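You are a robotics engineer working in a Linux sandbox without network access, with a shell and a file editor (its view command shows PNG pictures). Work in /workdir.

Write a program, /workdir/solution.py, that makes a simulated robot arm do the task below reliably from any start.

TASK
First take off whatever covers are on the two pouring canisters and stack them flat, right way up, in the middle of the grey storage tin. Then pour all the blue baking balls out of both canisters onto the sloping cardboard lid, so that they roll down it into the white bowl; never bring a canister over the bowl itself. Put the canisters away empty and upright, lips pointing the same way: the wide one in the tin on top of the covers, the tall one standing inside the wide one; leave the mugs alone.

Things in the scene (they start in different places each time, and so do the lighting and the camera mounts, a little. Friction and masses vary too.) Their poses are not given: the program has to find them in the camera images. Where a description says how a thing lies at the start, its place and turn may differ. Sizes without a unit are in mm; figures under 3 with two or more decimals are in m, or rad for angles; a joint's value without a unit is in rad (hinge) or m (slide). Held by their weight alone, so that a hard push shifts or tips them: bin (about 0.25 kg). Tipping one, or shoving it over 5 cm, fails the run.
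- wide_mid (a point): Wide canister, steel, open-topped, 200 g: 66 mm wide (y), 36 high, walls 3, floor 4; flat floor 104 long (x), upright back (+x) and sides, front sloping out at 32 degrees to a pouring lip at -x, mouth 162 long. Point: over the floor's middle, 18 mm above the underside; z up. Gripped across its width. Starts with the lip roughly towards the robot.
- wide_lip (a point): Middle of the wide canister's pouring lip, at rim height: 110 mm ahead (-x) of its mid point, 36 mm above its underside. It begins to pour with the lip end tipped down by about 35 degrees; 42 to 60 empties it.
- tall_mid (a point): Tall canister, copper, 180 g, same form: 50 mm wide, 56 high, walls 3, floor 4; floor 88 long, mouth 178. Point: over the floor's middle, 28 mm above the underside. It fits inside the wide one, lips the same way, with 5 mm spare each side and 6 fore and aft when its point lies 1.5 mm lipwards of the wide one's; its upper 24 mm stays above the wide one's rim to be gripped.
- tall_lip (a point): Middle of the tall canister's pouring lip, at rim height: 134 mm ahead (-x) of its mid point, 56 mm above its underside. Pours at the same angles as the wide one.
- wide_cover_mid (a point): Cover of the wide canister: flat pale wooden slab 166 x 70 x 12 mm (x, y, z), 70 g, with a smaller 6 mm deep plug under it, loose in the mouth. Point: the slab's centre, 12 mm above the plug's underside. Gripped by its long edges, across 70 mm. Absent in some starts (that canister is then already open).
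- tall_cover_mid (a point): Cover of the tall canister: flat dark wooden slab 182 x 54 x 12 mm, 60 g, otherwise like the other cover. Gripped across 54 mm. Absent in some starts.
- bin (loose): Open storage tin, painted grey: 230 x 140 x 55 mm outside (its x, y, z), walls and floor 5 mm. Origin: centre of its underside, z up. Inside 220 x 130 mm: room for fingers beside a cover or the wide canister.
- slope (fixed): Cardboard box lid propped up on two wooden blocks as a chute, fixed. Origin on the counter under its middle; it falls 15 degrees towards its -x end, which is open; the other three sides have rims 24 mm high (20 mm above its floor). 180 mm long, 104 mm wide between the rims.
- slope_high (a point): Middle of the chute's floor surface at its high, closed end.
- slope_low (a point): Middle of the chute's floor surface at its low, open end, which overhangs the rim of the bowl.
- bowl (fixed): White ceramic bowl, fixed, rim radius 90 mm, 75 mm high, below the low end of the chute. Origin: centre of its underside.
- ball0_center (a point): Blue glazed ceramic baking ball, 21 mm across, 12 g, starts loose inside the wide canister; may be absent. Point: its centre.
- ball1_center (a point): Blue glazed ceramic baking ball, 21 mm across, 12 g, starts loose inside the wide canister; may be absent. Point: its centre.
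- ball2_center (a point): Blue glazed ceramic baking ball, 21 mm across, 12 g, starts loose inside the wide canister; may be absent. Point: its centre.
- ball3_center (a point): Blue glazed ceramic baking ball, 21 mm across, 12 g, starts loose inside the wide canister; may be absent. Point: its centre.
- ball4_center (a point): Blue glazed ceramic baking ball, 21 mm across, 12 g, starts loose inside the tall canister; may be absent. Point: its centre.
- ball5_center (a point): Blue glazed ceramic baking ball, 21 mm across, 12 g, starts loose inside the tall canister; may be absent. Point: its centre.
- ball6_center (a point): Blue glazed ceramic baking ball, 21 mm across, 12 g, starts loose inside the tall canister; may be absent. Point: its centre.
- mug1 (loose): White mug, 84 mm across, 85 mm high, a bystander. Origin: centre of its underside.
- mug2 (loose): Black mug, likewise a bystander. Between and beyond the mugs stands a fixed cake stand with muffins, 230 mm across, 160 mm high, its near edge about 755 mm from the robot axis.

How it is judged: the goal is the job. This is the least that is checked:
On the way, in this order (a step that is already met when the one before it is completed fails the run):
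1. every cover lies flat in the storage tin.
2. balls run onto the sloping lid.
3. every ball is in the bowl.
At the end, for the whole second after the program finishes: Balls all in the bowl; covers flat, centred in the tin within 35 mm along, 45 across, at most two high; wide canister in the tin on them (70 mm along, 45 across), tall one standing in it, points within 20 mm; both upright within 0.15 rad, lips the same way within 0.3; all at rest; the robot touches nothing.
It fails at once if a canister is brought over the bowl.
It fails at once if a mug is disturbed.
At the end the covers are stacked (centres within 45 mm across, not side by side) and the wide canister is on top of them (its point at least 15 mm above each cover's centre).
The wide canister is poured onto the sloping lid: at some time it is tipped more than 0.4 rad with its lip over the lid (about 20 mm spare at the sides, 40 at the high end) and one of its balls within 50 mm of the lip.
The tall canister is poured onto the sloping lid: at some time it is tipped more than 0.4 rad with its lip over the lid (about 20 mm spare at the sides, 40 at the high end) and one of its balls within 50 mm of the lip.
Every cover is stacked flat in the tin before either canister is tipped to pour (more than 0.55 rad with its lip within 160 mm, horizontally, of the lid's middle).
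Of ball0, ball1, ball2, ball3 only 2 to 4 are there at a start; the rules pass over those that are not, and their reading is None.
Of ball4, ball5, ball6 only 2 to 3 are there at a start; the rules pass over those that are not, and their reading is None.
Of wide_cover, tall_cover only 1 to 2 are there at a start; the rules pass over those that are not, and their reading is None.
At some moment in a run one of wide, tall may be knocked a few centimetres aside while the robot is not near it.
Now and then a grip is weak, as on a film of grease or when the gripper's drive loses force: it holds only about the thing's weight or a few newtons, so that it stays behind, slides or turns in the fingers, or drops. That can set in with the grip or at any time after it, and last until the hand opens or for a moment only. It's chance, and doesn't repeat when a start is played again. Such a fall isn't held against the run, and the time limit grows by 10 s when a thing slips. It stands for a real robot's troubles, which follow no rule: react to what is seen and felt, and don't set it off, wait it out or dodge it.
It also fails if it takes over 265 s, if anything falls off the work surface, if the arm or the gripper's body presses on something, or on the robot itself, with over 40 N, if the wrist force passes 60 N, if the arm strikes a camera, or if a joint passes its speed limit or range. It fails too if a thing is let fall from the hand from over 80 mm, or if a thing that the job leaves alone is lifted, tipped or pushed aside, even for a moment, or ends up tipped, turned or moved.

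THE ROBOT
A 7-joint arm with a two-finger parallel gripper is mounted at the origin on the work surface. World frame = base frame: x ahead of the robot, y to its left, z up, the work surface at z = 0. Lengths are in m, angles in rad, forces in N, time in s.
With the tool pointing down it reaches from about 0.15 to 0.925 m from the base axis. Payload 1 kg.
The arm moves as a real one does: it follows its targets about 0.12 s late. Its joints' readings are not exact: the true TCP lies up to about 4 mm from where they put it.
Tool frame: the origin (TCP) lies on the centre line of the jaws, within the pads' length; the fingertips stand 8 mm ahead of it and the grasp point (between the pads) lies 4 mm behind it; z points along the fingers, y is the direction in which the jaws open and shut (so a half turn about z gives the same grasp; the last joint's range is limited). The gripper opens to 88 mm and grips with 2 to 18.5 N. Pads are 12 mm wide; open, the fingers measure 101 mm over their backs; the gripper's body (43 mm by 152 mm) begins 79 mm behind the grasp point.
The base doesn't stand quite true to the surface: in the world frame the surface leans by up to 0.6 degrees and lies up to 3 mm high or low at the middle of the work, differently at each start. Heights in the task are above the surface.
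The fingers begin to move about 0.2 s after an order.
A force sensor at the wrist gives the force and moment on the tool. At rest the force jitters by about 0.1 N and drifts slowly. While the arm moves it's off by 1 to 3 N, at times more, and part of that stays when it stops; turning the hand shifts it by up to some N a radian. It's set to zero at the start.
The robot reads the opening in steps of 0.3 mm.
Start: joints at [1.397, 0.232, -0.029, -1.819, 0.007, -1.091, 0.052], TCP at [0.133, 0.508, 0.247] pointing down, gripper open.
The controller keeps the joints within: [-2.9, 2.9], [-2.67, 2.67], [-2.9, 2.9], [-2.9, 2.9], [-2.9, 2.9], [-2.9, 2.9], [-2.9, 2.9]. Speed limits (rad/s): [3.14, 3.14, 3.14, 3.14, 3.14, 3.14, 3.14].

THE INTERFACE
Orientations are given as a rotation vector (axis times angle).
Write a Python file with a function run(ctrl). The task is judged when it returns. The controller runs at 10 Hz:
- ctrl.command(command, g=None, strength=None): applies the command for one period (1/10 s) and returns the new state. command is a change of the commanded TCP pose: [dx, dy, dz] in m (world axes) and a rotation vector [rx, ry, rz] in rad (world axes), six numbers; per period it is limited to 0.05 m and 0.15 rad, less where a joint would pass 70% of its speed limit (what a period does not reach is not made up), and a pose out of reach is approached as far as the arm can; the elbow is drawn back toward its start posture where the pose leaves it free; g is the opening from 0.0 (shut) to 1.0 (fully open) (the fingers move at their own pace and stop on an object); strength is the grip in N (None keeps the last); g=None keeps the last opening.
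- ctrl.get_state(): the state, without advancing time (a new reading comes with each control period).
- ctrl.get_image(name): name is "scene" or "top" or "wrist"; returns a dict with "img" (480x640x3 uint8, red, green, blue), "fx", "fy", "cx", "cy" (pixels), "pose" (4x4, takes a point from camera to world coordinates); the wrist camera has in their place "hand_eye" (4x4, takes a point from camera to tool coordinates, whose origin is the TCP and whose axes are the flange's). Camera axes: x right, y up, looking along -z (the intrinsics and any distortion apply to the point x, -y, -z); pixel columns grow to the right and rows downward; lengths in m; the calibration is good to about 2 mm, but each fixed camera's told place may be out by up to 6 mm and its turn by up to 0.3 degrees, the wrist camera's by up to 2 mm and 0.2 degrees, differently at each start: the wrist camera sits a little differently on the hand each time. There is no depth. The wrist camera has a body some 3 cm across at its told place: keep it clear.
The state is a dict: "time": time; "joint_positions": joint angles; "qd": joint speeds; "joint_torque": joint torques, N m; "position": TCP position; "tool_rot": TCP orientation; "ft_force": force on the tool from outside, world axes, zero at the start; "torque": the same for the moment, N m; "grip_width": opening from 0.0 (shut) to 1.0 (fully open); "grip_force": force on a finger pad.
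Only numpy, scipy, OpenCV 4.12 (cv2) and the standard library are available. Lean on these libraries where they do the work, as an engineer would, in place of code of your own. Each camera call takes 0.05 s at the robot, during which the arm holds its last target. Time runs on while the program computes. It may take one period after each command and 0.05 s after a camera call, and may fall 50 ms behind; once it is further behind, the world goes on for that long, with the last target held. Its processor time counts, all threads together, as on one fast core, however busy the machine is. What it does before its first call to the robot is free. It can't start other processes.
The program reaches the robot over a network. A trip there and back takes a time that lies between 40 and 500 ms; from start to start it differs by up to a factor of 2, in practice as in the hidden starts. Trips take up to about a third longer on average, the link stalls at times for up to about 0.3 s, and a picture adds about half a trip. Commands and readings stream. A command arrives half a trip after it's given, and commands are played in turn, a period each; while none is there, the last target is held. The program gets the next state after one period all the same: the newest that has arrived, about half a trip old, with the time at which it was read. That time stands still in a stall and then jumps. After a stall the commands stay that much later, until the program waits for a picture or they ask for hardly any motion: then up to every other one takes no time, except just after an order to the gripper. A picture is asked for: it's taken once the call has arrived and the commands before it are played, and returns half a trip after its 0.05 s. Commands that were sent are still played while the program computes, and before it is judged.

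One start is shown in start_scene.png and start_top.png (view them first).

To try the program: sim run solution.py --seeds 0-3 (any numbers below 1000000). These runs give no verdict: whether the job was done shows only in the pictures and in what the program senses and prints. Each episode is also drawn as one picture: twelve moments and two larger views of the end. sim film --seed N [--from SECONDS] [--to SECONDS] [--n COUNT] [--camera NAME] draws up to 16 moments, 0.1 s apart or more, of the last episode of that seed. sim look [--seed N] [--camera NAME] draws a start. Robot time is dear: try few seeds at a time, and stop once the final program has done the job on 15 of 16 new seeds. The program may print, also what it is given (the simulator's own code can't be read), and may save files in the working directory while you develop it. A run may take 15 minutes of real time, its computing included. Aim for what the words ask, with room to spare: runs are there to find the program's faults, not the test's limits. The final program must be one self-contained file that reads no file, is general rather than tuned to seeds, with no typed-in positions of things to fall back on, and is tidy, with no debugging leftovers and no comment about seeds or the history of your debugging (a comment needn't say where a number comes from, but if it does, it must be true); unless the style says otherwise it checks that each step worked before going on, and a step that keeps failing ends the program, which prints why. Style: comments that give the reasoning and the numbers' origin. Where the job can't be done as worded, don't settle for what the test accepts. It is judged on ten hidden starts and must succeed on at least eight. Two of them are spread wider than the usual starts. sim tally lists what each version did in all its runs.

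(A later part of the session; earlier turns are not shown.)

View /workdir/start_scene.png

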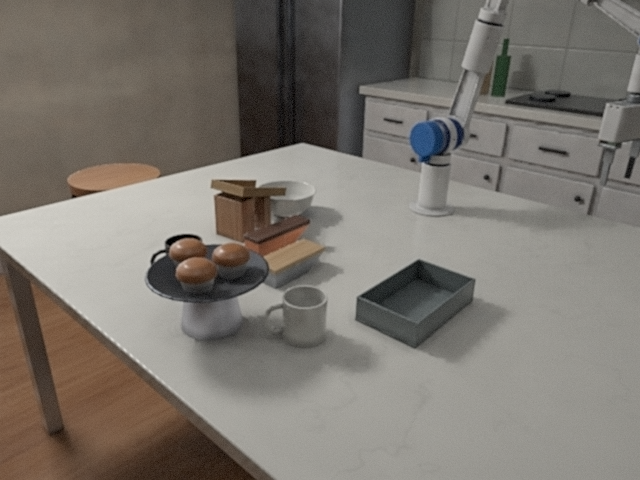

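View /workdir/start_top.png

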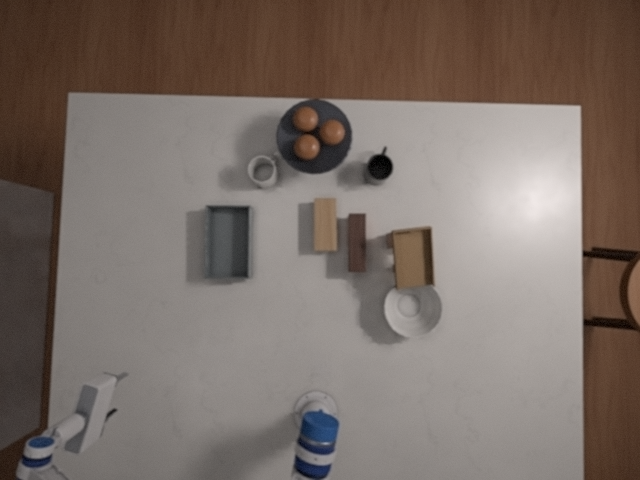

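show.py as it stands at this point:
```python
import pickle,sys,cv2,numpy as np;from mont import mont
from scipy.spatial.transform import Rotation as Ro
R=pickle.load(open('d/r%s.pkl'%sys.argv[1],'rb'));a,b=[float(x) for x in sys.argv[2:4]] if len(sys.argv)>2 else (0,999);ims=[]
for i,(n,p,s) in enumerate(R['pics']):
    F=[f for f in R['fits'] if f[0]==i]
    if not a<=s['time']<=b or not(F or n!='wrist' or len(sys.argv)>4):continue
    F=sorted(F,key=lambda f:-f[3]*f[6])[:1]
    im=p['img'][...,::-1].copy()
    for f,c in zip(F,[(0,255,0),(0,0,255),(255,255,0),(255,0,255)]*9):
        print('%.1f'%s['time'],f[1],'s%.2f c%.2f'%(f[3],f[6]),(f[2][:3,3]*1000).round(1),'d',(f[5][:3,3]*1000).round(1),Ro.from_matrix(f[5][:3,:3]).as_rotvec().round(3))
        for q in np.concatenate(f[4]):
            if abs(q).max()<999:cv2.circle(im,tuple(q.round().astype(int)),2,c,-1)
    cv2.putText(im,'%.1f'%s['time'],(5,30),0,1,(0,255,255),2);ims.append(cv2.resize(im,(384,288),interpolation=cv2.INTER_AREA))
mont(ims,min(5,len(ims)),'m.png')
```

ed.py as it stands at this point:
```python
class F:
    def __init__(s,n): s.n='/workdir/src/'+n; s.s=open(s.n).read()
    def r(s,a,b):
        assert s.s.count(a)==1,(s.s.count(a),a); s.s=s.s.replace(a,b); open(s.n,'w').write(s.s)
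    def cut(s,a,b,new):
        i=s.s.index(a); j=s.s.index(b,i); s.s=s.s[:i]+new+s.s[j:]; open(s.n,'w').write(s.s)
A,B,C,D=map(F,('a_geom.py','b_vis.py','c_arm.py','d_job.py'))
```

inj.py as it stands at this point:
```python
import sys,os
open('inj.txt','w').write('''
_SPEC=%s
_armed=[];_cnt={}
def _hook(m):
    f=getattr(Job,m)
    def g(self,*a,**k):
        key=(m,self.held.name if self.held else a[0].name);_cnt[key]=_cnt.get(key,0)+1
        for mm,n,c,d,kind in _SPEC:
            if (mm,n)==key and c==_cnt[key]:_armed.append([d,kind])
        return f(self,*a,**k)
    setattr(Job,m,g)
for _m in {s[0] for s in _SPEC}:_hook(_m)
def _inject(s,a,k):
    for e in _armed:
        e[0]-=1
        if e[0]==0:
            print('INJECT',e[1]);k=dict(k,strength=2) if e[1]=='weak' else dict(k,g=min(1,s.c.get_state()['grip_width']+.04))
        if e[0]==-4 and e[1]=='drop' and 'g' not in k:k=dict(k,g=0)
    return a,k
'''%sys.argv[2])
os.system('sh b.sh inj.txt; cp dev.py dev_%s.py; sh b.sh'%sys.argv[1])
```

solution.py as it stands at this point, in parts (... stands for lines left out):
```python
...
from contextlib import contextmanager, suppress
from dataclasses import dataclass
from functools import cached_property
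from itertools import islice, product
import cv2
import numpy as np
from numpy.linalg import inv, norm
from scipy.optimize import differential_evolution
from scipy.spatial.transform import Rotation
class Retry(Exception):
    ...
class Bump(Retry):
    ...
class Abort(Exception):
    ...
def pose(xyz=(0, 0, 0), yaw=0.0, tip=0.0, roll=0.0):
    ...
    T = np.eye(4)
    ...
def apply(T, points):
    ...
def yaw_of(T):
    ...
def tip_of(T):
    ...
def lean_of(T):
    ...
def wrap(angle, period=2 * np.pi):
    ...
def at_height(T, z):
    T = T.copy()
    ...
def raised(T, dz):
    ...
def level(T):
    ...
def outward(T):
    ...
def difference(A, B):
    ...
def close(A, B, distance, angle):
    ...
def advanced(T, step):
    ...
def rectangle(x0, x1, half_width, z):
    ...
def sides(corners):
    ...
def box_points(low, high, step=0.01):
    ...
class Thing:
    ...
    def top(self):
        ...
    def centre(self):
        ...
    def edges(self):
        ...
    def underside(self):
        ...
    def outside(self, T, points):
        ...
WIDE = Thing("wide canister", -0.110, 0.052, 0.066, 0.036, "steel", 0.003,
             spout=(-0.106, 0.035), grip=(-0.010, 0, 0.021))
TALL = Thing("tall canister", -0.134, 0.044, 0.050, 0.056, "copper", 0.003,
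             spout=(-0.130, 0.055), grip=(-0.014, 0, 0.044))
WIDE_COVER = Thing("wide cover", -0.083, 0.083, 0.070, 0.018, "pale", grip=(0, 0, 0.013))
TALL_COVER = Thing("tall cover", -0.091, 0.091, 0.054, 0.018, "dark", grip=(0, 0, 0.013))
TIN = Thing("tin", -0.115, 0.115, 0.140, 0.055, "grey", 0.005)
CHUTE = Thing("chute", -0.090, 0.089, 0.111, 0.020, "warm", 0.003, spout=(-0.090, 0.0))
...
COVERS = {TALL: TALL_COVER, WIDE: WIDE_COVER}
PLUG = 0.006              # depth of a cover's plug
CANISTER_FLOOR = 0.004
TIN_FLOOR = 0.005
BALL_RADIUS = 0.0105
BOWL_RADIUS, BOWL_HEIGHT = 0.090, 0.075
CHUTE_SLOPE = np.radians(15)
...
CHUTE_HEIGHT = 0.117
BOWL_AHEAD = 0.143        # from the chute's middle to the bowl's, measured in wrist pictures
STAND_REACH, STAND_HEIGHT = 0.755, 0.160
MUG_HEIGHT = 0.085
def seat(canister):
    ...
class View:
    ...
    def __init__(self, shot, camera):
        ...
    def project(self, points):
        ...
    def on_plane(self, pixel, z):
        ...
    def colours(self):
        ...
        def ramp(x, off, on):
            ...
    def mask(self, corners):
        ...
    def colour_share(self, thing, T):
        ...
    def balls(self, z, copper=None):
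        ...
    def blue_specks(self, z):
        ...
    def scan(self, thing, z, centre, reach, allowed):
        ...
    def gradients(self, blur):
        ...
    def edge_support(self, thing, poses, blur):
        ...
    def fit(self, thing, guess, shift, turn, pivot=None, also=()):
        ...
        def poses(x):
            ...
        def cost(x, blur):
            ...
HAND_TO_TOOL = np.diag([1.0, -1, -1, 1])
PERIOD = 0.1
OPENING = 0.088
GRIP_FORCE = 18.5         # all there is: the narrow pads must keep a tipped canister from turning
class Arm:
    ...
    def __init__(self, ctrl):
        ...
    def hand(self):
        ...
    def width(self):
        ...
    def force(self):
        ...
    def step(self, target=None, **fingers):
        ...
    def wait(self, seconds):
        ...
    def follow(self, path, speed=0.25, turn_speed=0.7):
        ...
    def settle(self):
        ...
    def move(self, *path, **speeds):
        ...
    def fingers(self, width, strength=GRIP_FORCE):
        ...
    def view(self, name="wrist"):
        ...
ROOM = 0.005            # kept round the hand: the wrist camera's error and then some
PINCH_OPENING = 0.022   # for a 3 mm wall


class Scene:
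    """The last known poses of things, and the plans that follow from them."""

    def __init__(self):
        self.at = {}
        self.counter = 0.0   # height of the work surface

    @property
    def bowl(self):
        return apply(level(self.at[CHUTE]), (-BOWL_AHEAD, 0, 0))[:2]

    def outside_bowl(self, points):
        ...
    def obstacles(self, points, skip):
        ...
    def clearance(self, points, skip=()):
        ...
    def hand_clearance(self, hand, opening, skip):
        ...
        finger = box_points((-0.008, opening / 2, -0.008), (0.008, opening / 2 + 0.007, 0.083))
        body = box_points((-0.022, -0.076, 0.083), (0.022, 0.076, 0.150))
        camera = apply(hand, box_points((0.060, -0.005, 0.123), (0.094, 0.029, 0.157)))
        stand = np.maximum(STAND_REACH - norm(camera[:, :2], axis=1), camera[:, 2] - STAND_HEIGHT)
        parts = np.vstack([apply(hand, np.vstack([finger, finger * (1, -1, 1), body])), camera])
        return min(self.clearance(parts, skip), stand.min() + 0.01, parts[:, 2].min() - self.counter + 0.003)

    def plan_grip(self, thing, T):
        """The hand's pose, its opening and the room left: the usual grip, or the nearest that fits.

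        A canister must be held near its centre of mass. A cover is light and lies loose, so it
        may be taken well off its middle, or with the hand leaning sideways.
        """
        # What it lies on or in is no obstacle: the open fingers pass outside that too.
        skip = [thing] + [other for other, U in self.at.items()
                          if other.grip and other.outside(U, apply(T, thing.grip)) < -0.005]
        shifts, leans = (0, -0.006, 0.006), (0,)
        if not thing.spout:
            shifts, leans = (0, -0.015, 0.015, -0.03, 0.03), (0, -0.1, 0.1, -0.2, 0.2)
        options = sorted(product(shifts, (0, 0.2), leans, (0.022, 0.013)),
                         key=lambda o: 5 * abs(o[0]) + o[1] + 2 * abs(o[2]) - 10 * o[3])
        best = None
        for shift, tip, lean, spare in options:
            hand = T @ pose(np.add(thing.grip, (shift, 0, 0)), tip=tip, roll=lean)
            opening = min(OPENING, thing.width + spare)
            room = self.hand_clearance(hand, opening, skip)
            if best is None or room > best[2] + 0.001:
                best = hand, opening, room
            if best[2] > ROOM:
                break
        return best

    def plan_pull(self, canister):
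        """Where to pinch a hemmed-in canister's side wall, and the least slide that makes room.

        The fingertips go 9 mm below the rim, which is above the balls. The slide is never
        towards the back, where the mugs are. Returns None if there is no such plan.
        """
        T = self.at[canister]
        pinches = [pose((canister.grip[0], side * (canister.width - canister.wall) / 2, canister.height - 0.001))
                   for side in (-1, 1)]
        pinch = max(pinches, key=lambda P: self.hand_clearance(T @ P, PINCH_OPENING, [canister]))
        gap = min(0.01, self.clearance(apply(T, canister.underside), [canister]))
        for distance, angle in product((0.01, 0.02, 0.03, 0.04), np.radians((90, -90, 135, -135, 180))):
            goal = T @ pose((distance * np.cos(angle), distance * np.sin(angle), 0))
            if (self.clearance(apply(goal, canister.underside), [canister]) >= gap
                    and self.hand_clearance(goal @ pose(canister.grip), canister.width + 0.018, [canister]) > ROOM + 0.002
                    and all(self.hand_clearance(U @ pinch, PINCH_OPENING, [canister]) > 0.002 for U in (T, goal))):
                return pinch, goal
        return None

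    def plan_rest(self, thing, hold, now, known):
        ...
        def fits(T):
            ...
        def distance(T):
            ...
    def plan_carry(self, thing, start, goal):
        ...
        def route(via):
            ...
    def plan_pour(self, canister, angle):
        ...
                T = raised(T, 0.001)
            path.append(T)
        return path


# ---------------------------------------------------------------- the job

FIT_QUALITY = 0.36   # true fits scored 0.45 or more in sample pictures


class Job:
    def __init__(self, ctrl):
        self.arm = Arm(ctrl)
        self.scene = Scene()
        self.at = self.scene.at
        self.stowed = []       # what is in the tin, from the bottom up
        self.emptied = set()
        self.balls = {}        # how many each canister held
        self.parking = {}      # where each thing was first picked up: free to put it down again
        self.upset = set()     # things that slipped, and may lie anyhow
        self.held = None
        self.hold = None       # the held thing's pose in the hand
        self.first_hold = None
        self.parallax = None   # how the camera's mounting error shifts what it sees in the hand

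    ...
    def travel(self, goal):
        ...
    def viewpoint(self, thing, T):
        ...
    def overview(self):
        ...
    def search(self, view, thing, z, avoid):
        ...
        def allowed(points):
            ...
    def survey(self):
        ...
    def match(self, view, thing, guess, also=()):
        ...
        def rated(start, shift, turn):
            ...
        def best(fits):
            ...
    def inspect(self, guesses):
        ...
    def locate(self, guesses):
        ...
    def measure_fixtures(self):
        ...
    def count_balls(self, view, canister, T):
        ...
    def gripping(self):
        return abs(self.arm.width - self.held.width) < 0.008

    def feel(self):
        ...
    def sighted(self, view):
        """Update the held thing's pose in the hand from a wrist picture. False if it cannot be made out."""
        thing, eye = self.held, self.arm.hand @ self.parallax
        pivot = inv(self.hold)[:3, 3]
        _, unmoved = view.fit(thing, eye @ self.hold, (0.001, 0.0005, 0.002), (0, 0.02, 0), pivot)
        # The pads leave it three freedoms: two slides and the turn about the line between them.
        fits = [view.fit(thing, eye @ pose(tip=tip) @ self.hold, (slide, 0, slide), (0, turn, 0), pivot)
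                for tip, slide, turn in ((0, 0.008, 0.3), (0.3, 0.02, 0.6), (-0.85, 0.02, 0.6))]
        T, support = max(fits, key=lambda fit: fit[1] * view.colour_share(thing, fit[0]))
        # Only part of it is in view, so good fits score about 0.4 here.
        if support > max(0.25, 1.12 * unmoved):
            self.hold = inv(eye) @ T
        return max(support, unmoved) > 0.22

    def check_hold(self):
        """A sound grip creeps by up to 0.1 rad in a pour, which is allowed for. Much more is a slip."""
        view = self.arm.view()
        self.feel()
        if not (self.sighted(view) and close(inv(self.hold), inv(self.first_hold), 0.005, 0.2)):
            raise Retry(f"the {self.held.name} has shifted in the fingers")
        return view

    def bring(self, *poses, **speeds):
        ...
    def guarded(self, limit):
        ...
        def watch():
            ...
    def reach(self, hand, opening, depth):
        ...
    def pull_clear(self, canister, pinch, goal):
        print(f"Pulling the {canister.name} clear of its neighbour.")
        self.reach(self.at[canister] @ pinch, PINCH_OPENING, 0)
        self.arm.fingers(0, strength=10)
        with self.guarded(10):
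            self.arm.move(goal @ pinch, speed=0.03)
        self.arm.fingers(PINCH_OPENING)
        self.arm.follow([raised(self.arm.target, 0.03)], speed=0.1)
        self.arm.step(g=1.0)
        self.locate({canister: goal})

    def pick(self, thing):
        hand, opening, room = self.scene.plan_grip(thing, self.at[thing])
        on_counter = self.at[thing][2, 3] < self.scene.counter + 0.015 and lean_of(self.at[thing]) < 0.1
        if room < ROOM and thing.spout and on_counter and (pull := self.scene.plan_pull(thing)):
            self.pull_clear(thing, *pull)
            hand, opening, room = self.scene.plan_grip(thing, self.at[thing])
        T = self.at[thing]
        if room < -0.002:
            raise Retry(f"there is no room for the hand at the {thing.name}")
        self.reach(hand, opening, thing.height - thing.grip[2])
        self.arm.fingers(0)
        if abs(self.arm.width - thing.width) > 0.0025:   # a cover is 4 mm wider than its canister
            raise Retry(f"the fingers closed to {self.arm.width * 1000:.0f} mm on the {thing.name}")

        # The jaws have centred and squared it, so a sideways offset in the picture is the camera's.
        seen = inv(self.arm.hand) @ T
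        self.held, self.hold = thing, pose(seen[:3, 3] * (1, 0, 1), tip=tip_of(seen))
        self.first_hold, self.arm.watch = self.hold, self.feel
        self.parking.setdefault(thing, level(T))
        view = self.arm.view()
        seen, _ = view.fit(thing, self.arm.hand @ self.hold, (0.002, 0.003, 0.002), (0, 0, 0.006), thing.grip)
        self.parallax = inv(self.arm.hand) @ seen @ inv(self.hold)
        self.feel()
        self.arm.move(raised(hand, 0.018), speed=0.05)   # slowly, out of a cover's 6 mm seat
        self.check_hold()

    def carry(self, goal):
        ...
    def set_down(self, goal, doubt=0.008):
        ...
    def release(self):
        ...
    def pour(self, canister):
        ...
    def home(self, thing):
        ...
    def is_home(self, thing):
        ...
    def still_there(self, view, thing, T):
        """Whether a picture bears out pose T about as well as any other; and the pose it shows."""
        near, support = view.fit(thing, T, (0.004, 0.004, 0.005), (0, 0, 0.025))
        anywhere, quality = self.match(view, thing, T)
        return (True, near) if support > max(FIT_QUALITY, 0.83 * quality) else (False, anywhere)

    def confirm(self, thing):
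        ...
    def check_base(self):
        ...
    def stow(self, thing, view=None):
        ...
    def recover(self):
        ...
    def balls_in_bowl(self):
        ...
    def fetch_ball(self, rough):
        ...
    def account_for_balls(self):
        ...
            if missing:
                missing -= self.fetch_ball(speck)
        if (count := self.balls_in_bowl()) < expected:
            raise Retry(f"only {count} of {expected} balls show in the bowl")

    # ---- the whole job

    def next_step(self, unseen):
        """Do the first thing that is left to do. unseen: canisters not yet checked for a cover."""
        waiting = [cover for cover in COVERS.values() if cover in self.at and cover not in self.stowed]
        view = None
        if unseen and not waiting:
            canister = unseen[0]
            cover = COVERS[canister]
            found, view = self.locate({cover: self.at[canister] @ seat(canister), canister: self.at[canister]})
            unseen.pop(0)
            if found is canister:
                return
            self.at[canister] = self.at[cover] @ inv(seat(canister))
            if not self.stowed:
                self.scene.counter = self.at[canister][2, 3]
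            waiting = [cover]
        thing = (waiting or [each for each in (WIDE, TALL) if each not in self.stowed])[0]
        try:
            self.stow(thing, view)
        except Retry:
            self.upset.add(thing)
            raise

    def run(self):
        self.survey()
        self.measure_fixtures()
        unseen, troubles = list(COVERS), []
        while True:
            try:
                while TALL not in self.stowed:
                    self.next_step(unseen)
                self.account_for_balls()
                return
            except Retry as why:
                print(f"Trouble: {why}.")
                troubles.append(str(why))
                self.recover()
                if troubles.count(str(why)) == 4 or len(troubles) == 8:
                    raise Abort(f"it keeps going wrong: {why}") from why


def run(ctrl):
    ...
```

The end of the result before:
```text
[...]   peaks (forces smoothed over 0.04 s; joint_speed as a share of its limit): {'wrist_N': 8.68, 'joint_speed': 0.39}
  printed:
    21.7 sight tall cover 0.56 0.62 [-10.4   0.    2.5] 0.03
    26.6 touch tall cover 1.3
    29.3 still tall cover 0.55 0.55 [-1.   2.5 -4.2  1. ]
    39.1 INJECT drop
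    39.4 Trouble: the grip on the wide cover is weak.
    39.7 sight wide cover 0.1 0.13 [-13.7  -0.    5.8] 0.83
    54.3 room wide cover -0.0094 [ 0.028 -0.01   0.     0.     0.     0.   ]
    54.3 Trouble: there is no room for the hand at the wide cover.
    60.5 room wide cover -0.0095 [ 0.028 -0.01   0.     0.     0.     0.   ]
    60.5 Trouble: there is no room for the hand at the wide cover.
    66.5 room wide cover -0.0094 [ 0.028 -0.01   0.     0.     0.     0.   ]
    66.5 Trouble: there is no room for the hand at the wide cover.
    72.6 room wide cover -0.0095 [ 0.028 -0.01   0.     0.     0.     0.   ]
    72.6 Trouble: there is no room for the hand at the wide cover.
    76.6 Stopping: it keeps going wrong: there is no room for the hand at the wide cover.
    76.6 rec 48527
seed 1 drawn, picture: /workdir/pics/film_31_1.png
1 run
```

```bash
cd /workdir; python3 show.py 54421 42 52; cp m.png a.png; python3 show.py 48527 16 56;  python3 -c "
import cv2,numpy as np
L=[cv2.imread('a.png'),cv2.imread('m.png'),cv2.imread('pics/film_30_42.png')[675:]]
cv2.imwrite('m.png',np.vstack([np.pad(i,((0,0),(0,1920-i.shape[1]),(0,0))) for i in L]))"
```

View /workdir/m.png

```text
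43.6 tall cover s0.62 c0.98 [462.9 199.3  99.9] d [-3.1  0.  -0.3] [-0.     0.279 -0.   ]
51.2 tall cover s0.46 c0.99 [462.8 200.2   0.6] d [ 0.8  1.1 -5.7] [0.    0.    0.002]
17.4 tall cover s0.66 c0.88 [592.2  53.   47.7] d [-0.2  2.  -0.1] [-0. -0. -0.]
18.7 tall cover s0.66 c0.89 [592.5  53.   65.7] d [-0.   0.  -0.1] [-0.     0.004  0.   ]
21.9 tall cover s0.62 c0.93 [ 453.2 -329.   100.5] d [ 5.9  0.  -4.8] [-0.     0.271  0.   ]
29.5 tall cover s0.55 c1.00 [ 442.6 -331.7   -0.6] d [-0.2  2.6 -4.7] [0.    0.    0.002]
31.5 wide cover s0.50 c1.00 [ 611.6 -152.8   25.8] d [-2.4 -0.8 -4.2] [0.    0.    0.009]
36.6 wide cover s0.46 c1.00 [ 613.  -151.7   27. ] d [1.1 1.5 1.2] [-0.     0.    -0.003]
38.0 wide cover s0.47 c1.00 [ 612.8 -151.7   44.7] d [ 0.  -0.  -0.2] [ 0.    -0.002 -0.   ]
39.9 wide cover s0.13 c0.24 [ 528.4 -266.6  115.9] d [21.3  0.   3.5] [ 0.    -0.526  0.   ]
47.3 wide cover s0.36 c0.02 [ 452.3 -342.2   24.4] d [ -1.4 -21.4  20.8] [-0.497 -0.013 -0.004]
54.5 wide cover s0.58 c1.00 [ 608.1 -223.6   -3.5] d [-0.3  0.6 -0.7] [0.037 0.014 0.001]
```

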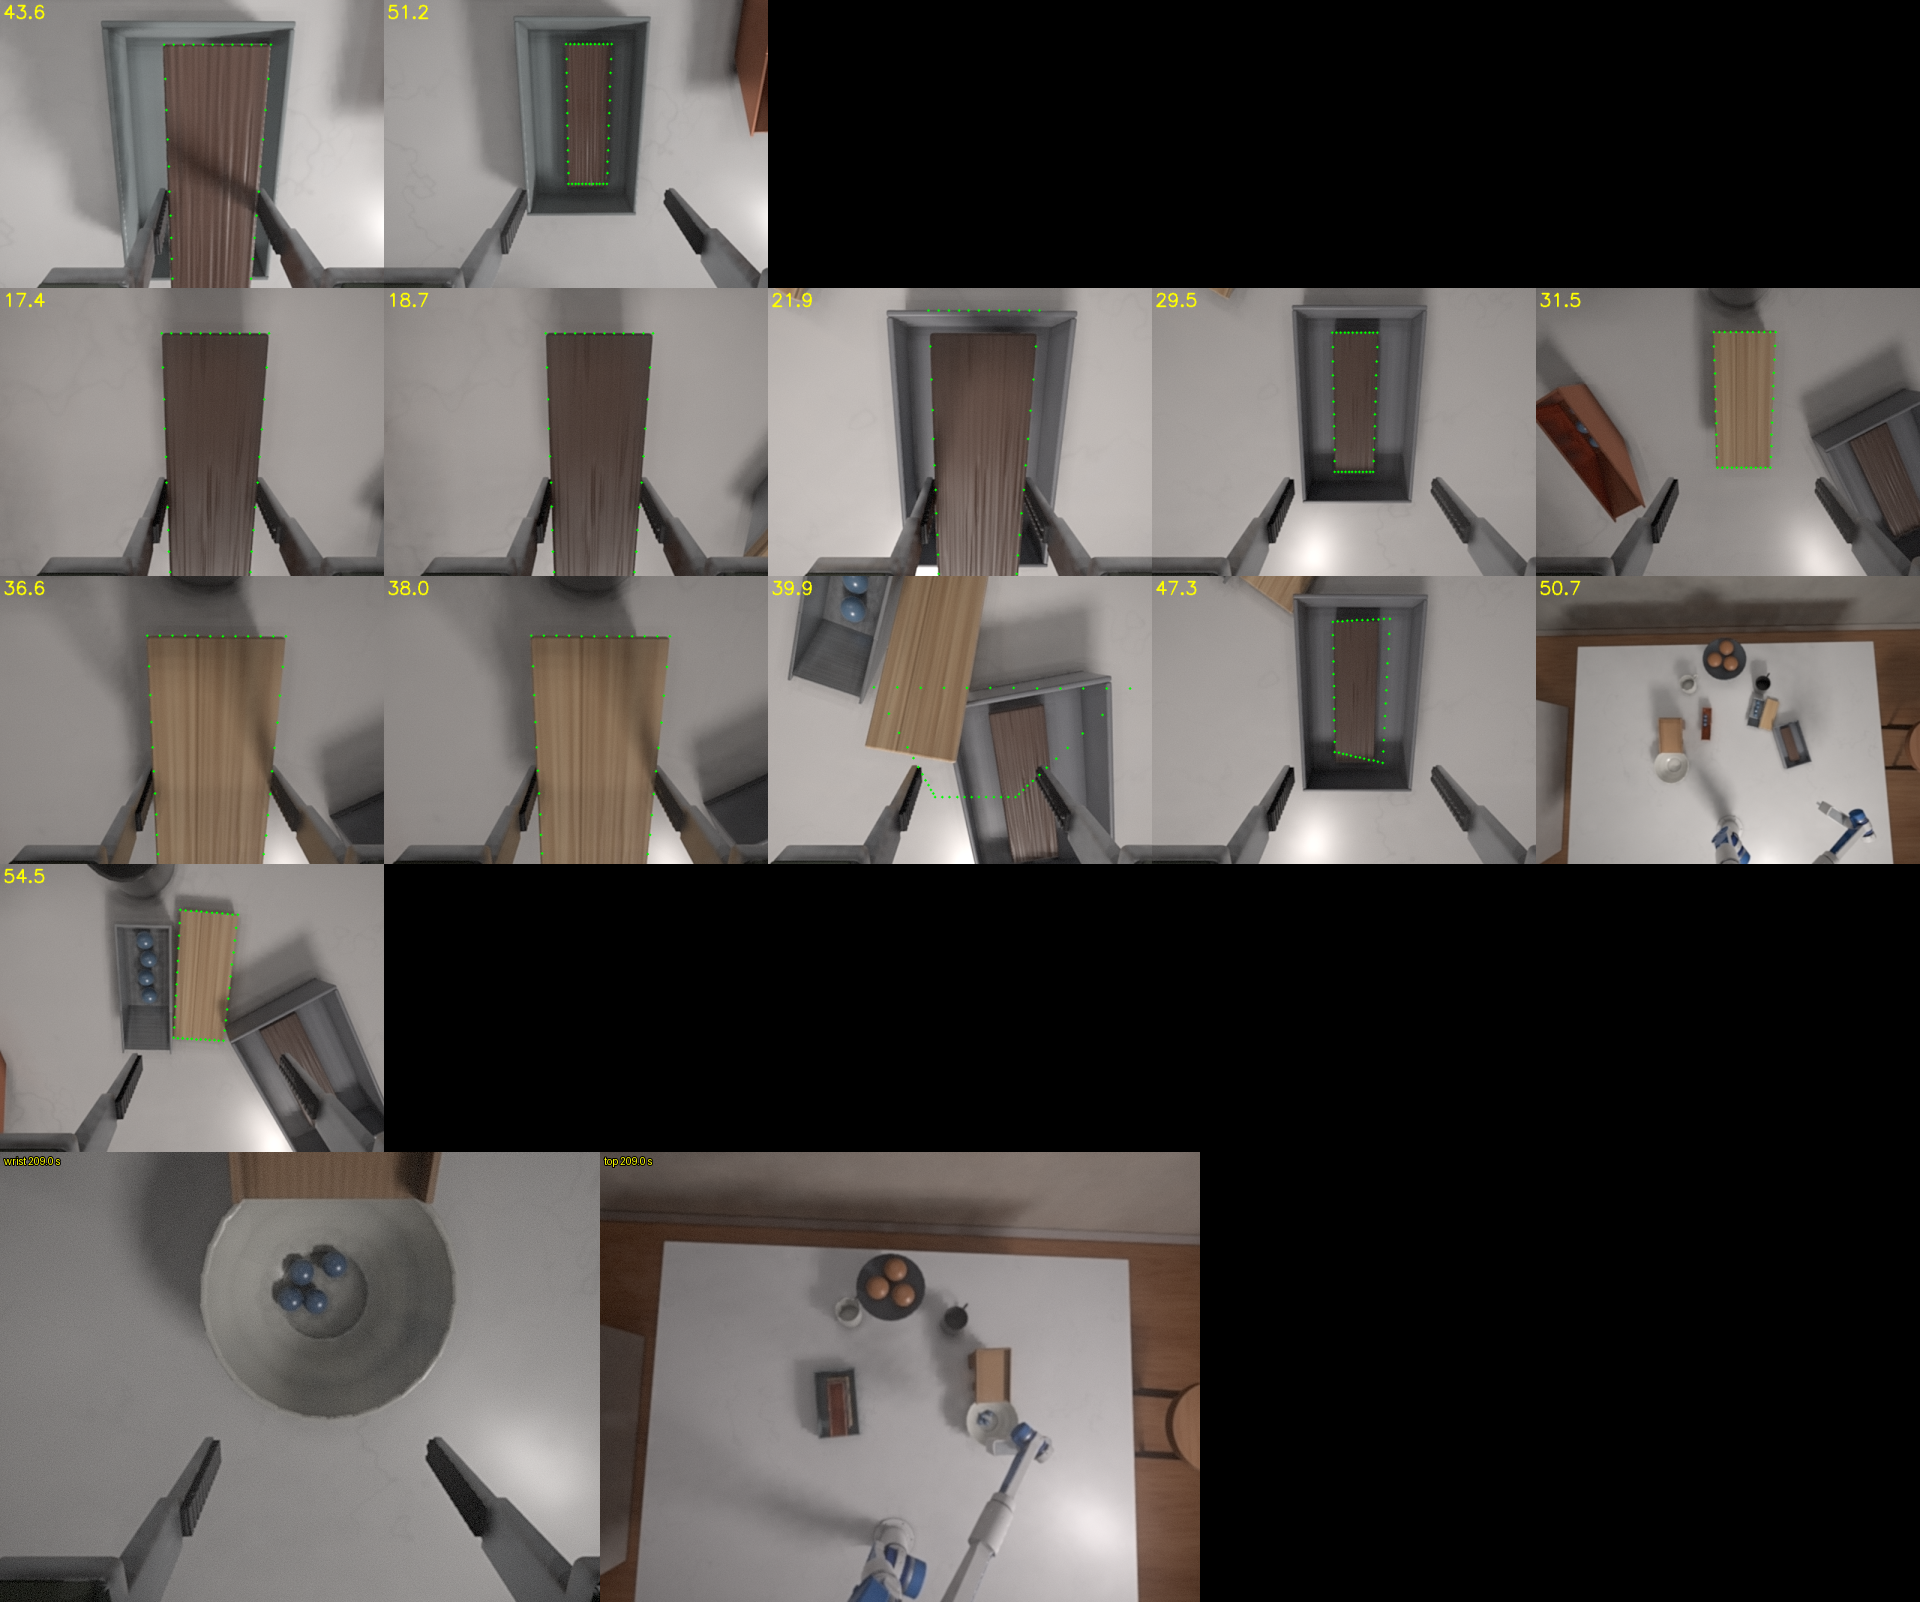

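```bash
cd /workdir; python3 - <<'E'
from ed import *
D.cut("        T, support = max(fits, key=lambda fit: fit[1] * view","    def check_hold",'''        # An edge in the background can add a quarter to the support of a wrong pose, so a jump
        # needs more evidence than creep. Only part of it is in view: good fits score about 0.4.
        fits = [(T, support) for T, support in fits if support > max(
            0.25, unmoved * (1.12 if close(inv(T) @ eye, inv(self.hold), 0.003, 0.12) else 1.35))]
        if fits:
            T, support = max(fits, key=lambda fit: fit[1] * view.colour_share(thing, fit[0]))
            print("sight", thing.name, round(unmoved, 2), round(support, 2), (((inv(T) @ eye)[:3, 3] - pivot) * 1000).round(1), round(tip_of(inv(eye @ self.hold) @ T), 2))  # DBG
            self.hold = inv(eye) @ T
        if unmoved < 0.33: print("low unmoved", round(unmoved, 2))  # DBG
        return bool(fits) or unmoved > 0.2

''')
D.r("return abs(self.arm.width - self.held.width) < 0.008",'return abs(self.arm.width - self.held.width) < 0.008 and self.arm.state["grip_force"] > 0.1')
D.r("        return (True, near) if support > max(FIT_QUALITY, 0.83 * quality) else (False, anywhere)",
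"""        # The least support is for the dark cover in the tin's shadow: 0.45 in sample pictures.
        return support > max(0.28, 0.78 * quality) and view.colour_share(thing, near) > 0.4, near""")
D.r("anywhere, quality = self.match","_, quality = self.match")
D.r("FIT_QUALITY = 0.36","FIT_QUALITY = 0.34")
D.r("(0, -0.015, 0.015, -0.03, 0.03)","(0, -0.02, 0.02, -0.045, 0.045)")
D.r('''def plan_pull(self, canister):
        """Where to pinch a hemmed-in canister's side wall, and the least slide that makes room.''','''def plan_pull(self, canister, wanted):
        """Where to pinch an open canister's side wall, and the least slide that makes room to grip wanted.''')
D.r('''        T = self.at[canister]
        pinches''','''        T = self.at[canister]
        if T[2, 3] > self.counter + 0.015 or lean_of(T) > 0.1:
            return None
        pinches''')
D.cut("            if (self.clearance(apply(goal","                return pinch, goal",'''            after = Scene({**self.at, canister: goal}, self.counter)
            if (self.clearance(apply(goal, canister.underside), [canister]) >= gap
                    and all(self.hand_clearance(U @ pinch, PINCH_OPENING, [canister]) > 0.002 for U in (T, goal))
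                    and after.plan_grip(wanted, ROOM + 0.004)[2] > ROOM + 0.004):
''')
D.r('''    def __init__(self):
        self.at = {}
        self.counter = 0.0 ''','''    def __init__(self, at, counter):
        self.at = at
        self.counter = counter ''')
D.r('''        self.scene = Scene()
        self.at = self.scene.at''','''        self.at = {}
        self.scene = Scene(self.at, 0.0)
        self.unseen = list(COVERS)   # canisters not yet checked for a cover''')
D.r("def plan_grip(self, thing, T):","def plan_grip(self, thing, enough=ROOM):")
D.r("        # What it lies on or in","        T = self.at[thing]\n        # What it lies on or in")
D.r("if best[2] > ROOM:","if best[2] > enough:")
D.cut("        hand, opening, room = self.scene.plan_grip(thing, self.at[thing])\n        on_counter","        T = self.at[thing]\n        if room",'''        if self.scene.plan_grip(thing)[2] < ROOM:
            self.make_room(thing)
        hand, opening, room = self.scene.plan_grip(thing)
''')
D.r('''        self.locate({canister: goal})
''','''        self.at[canister] = goal

    def make_room(self, thing):
        """Slide an open canister aside: the hemmed-in thing itself, or else its neighbour."""
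        for canister in sorted(COVERS, key=lambda each: each is not thing):
            cover = COVERS[canister]
            covered = canister in self.unseen or (
                cover in self.at and cover.outside(self.at[cover], self.at[canister][:3, 3]) < 0.02)
            if covered or not self.scene.plan_pull(canister, thing):
                continue
            if canister is not thing:
                self.locate({canister: self.at[canister]})
            if plan := self.scene.plan_pull(canister, thing):
                self.pull_clear(canister, *plan)
            self.locate({thing: self.at[thing]})
            return
''')
D.r('''def next_step(self, unseen):
        """Do the first thing that is left to do. unseen: canisters not yet checked for a cover."""''','''def next_step(self):
        """Do the first thing that is left to do: the covers, then the wide and the tall canister."""''')
D.r("if unseen and","if self.unseen and");D.r("= unseen[0]","= self.unseen[0]");D.r("            unseen.pop","            self.unseen.pop")
D.r("unseen, troubles = list(COVERS), []","troubles = []");D.r("next_step(unseen)","next_step()")
E
python3 inj.py b "[('carry','wide canister',1,9,'drop'),('carry','wide cover',1,9,'drop')]"
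sim run dev_b.py --seeds 1 | grep -v "still\|touch"; sim run dev.py --seeds 2,12,16,36
```

```text
seed 1: ran (206.45 s, 33.28 s of it while the program computed)
  peaks (forces smoothed over 0.04 s; joint_speed as a share of its limit): {'wrist_N': 8.77, 'joint_speed': 0.39}
  printed:
    39.6 INJECT drop
    40.0 Trouble: the wide cover has left the fingers.
    60.0 room wide cover 0.0082 [-0.042  0.007  0.014  0.094 -0.015 -0.032]
    68.1 low unmoved 0.33
    73.2 low unmoved 0.27
    90.0 INJECT drop
    90.3 Trouble: the grip on the wide canister is weak.
    183.0 Trouble: only 6 of 7 balls show in the bowl.
    189.6 Trouble: only 6 of 7 balls show in the bowl.
    196.2 Trouble: only 6 of 7 balls show in the bowl.
    202.9 Trouble: only 6 of 7 balls show in the bowl.
    205.1 Stopping: it keeps going wrong: only 6 of 7 balls show in the bowl.
    205.1 rec 48527
seed 1 drawn, picture: /workdir/pics/film_32_1.png
1 run
seed 2: ran (130.22 s, 14.1 s of it while the program computed)
  peaks (forces smoothed over 0.04 s; joint_speed as a share of its limit): {'wrist_N': 14.55, 'joint_speed': 0.36}
  printed:
    27.0 touch tall cover 0.6
    29.9 still tall cover 0.61 0.61 [-0.1  0.5  3.3  1.5]
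    48.2 touch wide cover 0.6
    51.0 still wide cover 0.87 0.87 [-0.5 -0.3  2.7 -1.4]
    83.0 touch wide canister 1.9
    86.0 still wide canister 0.76 0.76 [-1.9 -0.7 -0.4  3.6]
    115.1 still wide canister 0.71 0.71 [ 2.5 -0.9  1.6  7.1]
    122.2 touch tall canister -2.1
    125.2 still tall canister 0.76 0.76 [-2.3  2.2  3.  -9.8]
    128.4 Done: 4 balls in the bowl; in the tin: tall cover, wide cover, wide canister, tall canister
    128.4 rec 36099
seed 12: ran (141.15 s, 19.5 s of it while the program computed)
  peaks (forces smoothed over 0.04 s; joint_speed as a share of its limit): {'wrist_N': 13.77, 'joint_speed': 0.34}
  printed:
    16.2 Trouble: the grip on the tall cover is weak.
    21.6 touch tall cover -17.5
    45.0 touch tall cover -0.9
    48.0 still tall cover 0.49 0.48 [-1.4  1.4 -0.4 -2.6]
    67.4 touch wide cover -2.3
    70.3 still wide cover 0.87 0.87 [1.4 1.3 4.8 5.3]
    100.1 touch wide canister 0.4
    103.0 still wide canister 0.85 0.85 [ 0.1  1.7  4.6 -1.5]
    127.4 still wide canister 0.83 0.83 [-1.3  2.4  4.3 -7.7]
    133.8 touch tall canister 2.7
    136.7 still tall canister 0.84 0.84 [-1.3  1.4  0.2  7.2]
    139.5 Done: 7 balls in the bowl; in the tin: tall cover, wide cover, wide canister, tall canister
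    139.5 rec 57538
seed 16: ran (118.57 s, 13.57 s of it while the program computed)
  peaks (forces smoothed over 0.04 s; joint_speed as a share of its limit): {'wrist_N': 7.55, 'joint_speed': 0.24}
  printed:
    25.9 touch tall cover 0.5
    28.8 still tall cover 0.58 0.58 [-2.6  0.6 -4.9  3. ]
    34.3 Pulling the wide canister clear of its neighbour.
    73.0 touch wide canister -1.7
    75.9 still wide canister 0.81 0.81 [ 0.7  1.5  3.2 -3.8]
    103.4 still wide canister 0.79 0.79 [-0.9  2.8  4.  -6.8]
    110.3 touch tall canister 2.0
    113.2 still tall canister 0.83 0.83 [-0.   1.6 -0.4  3.8]
    116.9 Done: 4 balls in the bowl; in the tin: tall cover, wide canister, tall canister
    116.9 rec 72517
seed 36: ran (146.02 s, 22.09 s of it while the program computed)
  peaks (forces smoothed over 0.04 s; joint_speed as a share of its limit): {'wrist_N': 7.49, 'joint_speed': 0.34}
  printed:
    28.0 touch tall cover -1.0
    30.9 still tall cover 0.7 0.7 [-1.6 -0.1 -2.2 -0.1]
    47.4 touch wide cover -2.8
    50.1 still wide cover 0.85 0.85 [ 0.7 -0.2  3.6  0.5]
    53.9 room wide canister 0.0061 [ 0.006 -0.002  0.    -0.062 -0.19   0.   ]
    59.0 Trouble: the grip on the wide canister is weak.
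    63.7 touch wide canister -10.4
    69.2 room wide canister 0.0051 [ 0.006 -0.002  0.    -0.063 -0.19   0.   ]
    90.3 low unmoved 0.33
    97.6 still wide cover 0.58 0.58 [2.7 1.1 3.2 3.2]
    104.3 touch wide canister 1.1
    107.1 still wide canister 0.85 0.85 [ 0.7 -0.7  3.4 -0.6]
    132.0 still wide canister 0.7 0.7 [ 1.6 -0.4  4.3  0.3]
    138.3 touch tall canister 1.3
    141.0 still tall canister 0.82 0.82 [-0.6 -0.4  0.9  5.1]
    144.4 Done: 5 balls in the bowl; in the tin: tall cover, wide cover, wide canister, tall canister
    144.4 rec 15350
seed 2 drawn, picture: /workdir/pics/film_36_2.png
seed 12 drawn, picture: /workdir/pics/film_36_12.png
seed 16 drawn, picture: /workdir/pics/film_36_16.png
seed 36 drawn, picture: /workdir/pics/film_36_36.png
4 run
```

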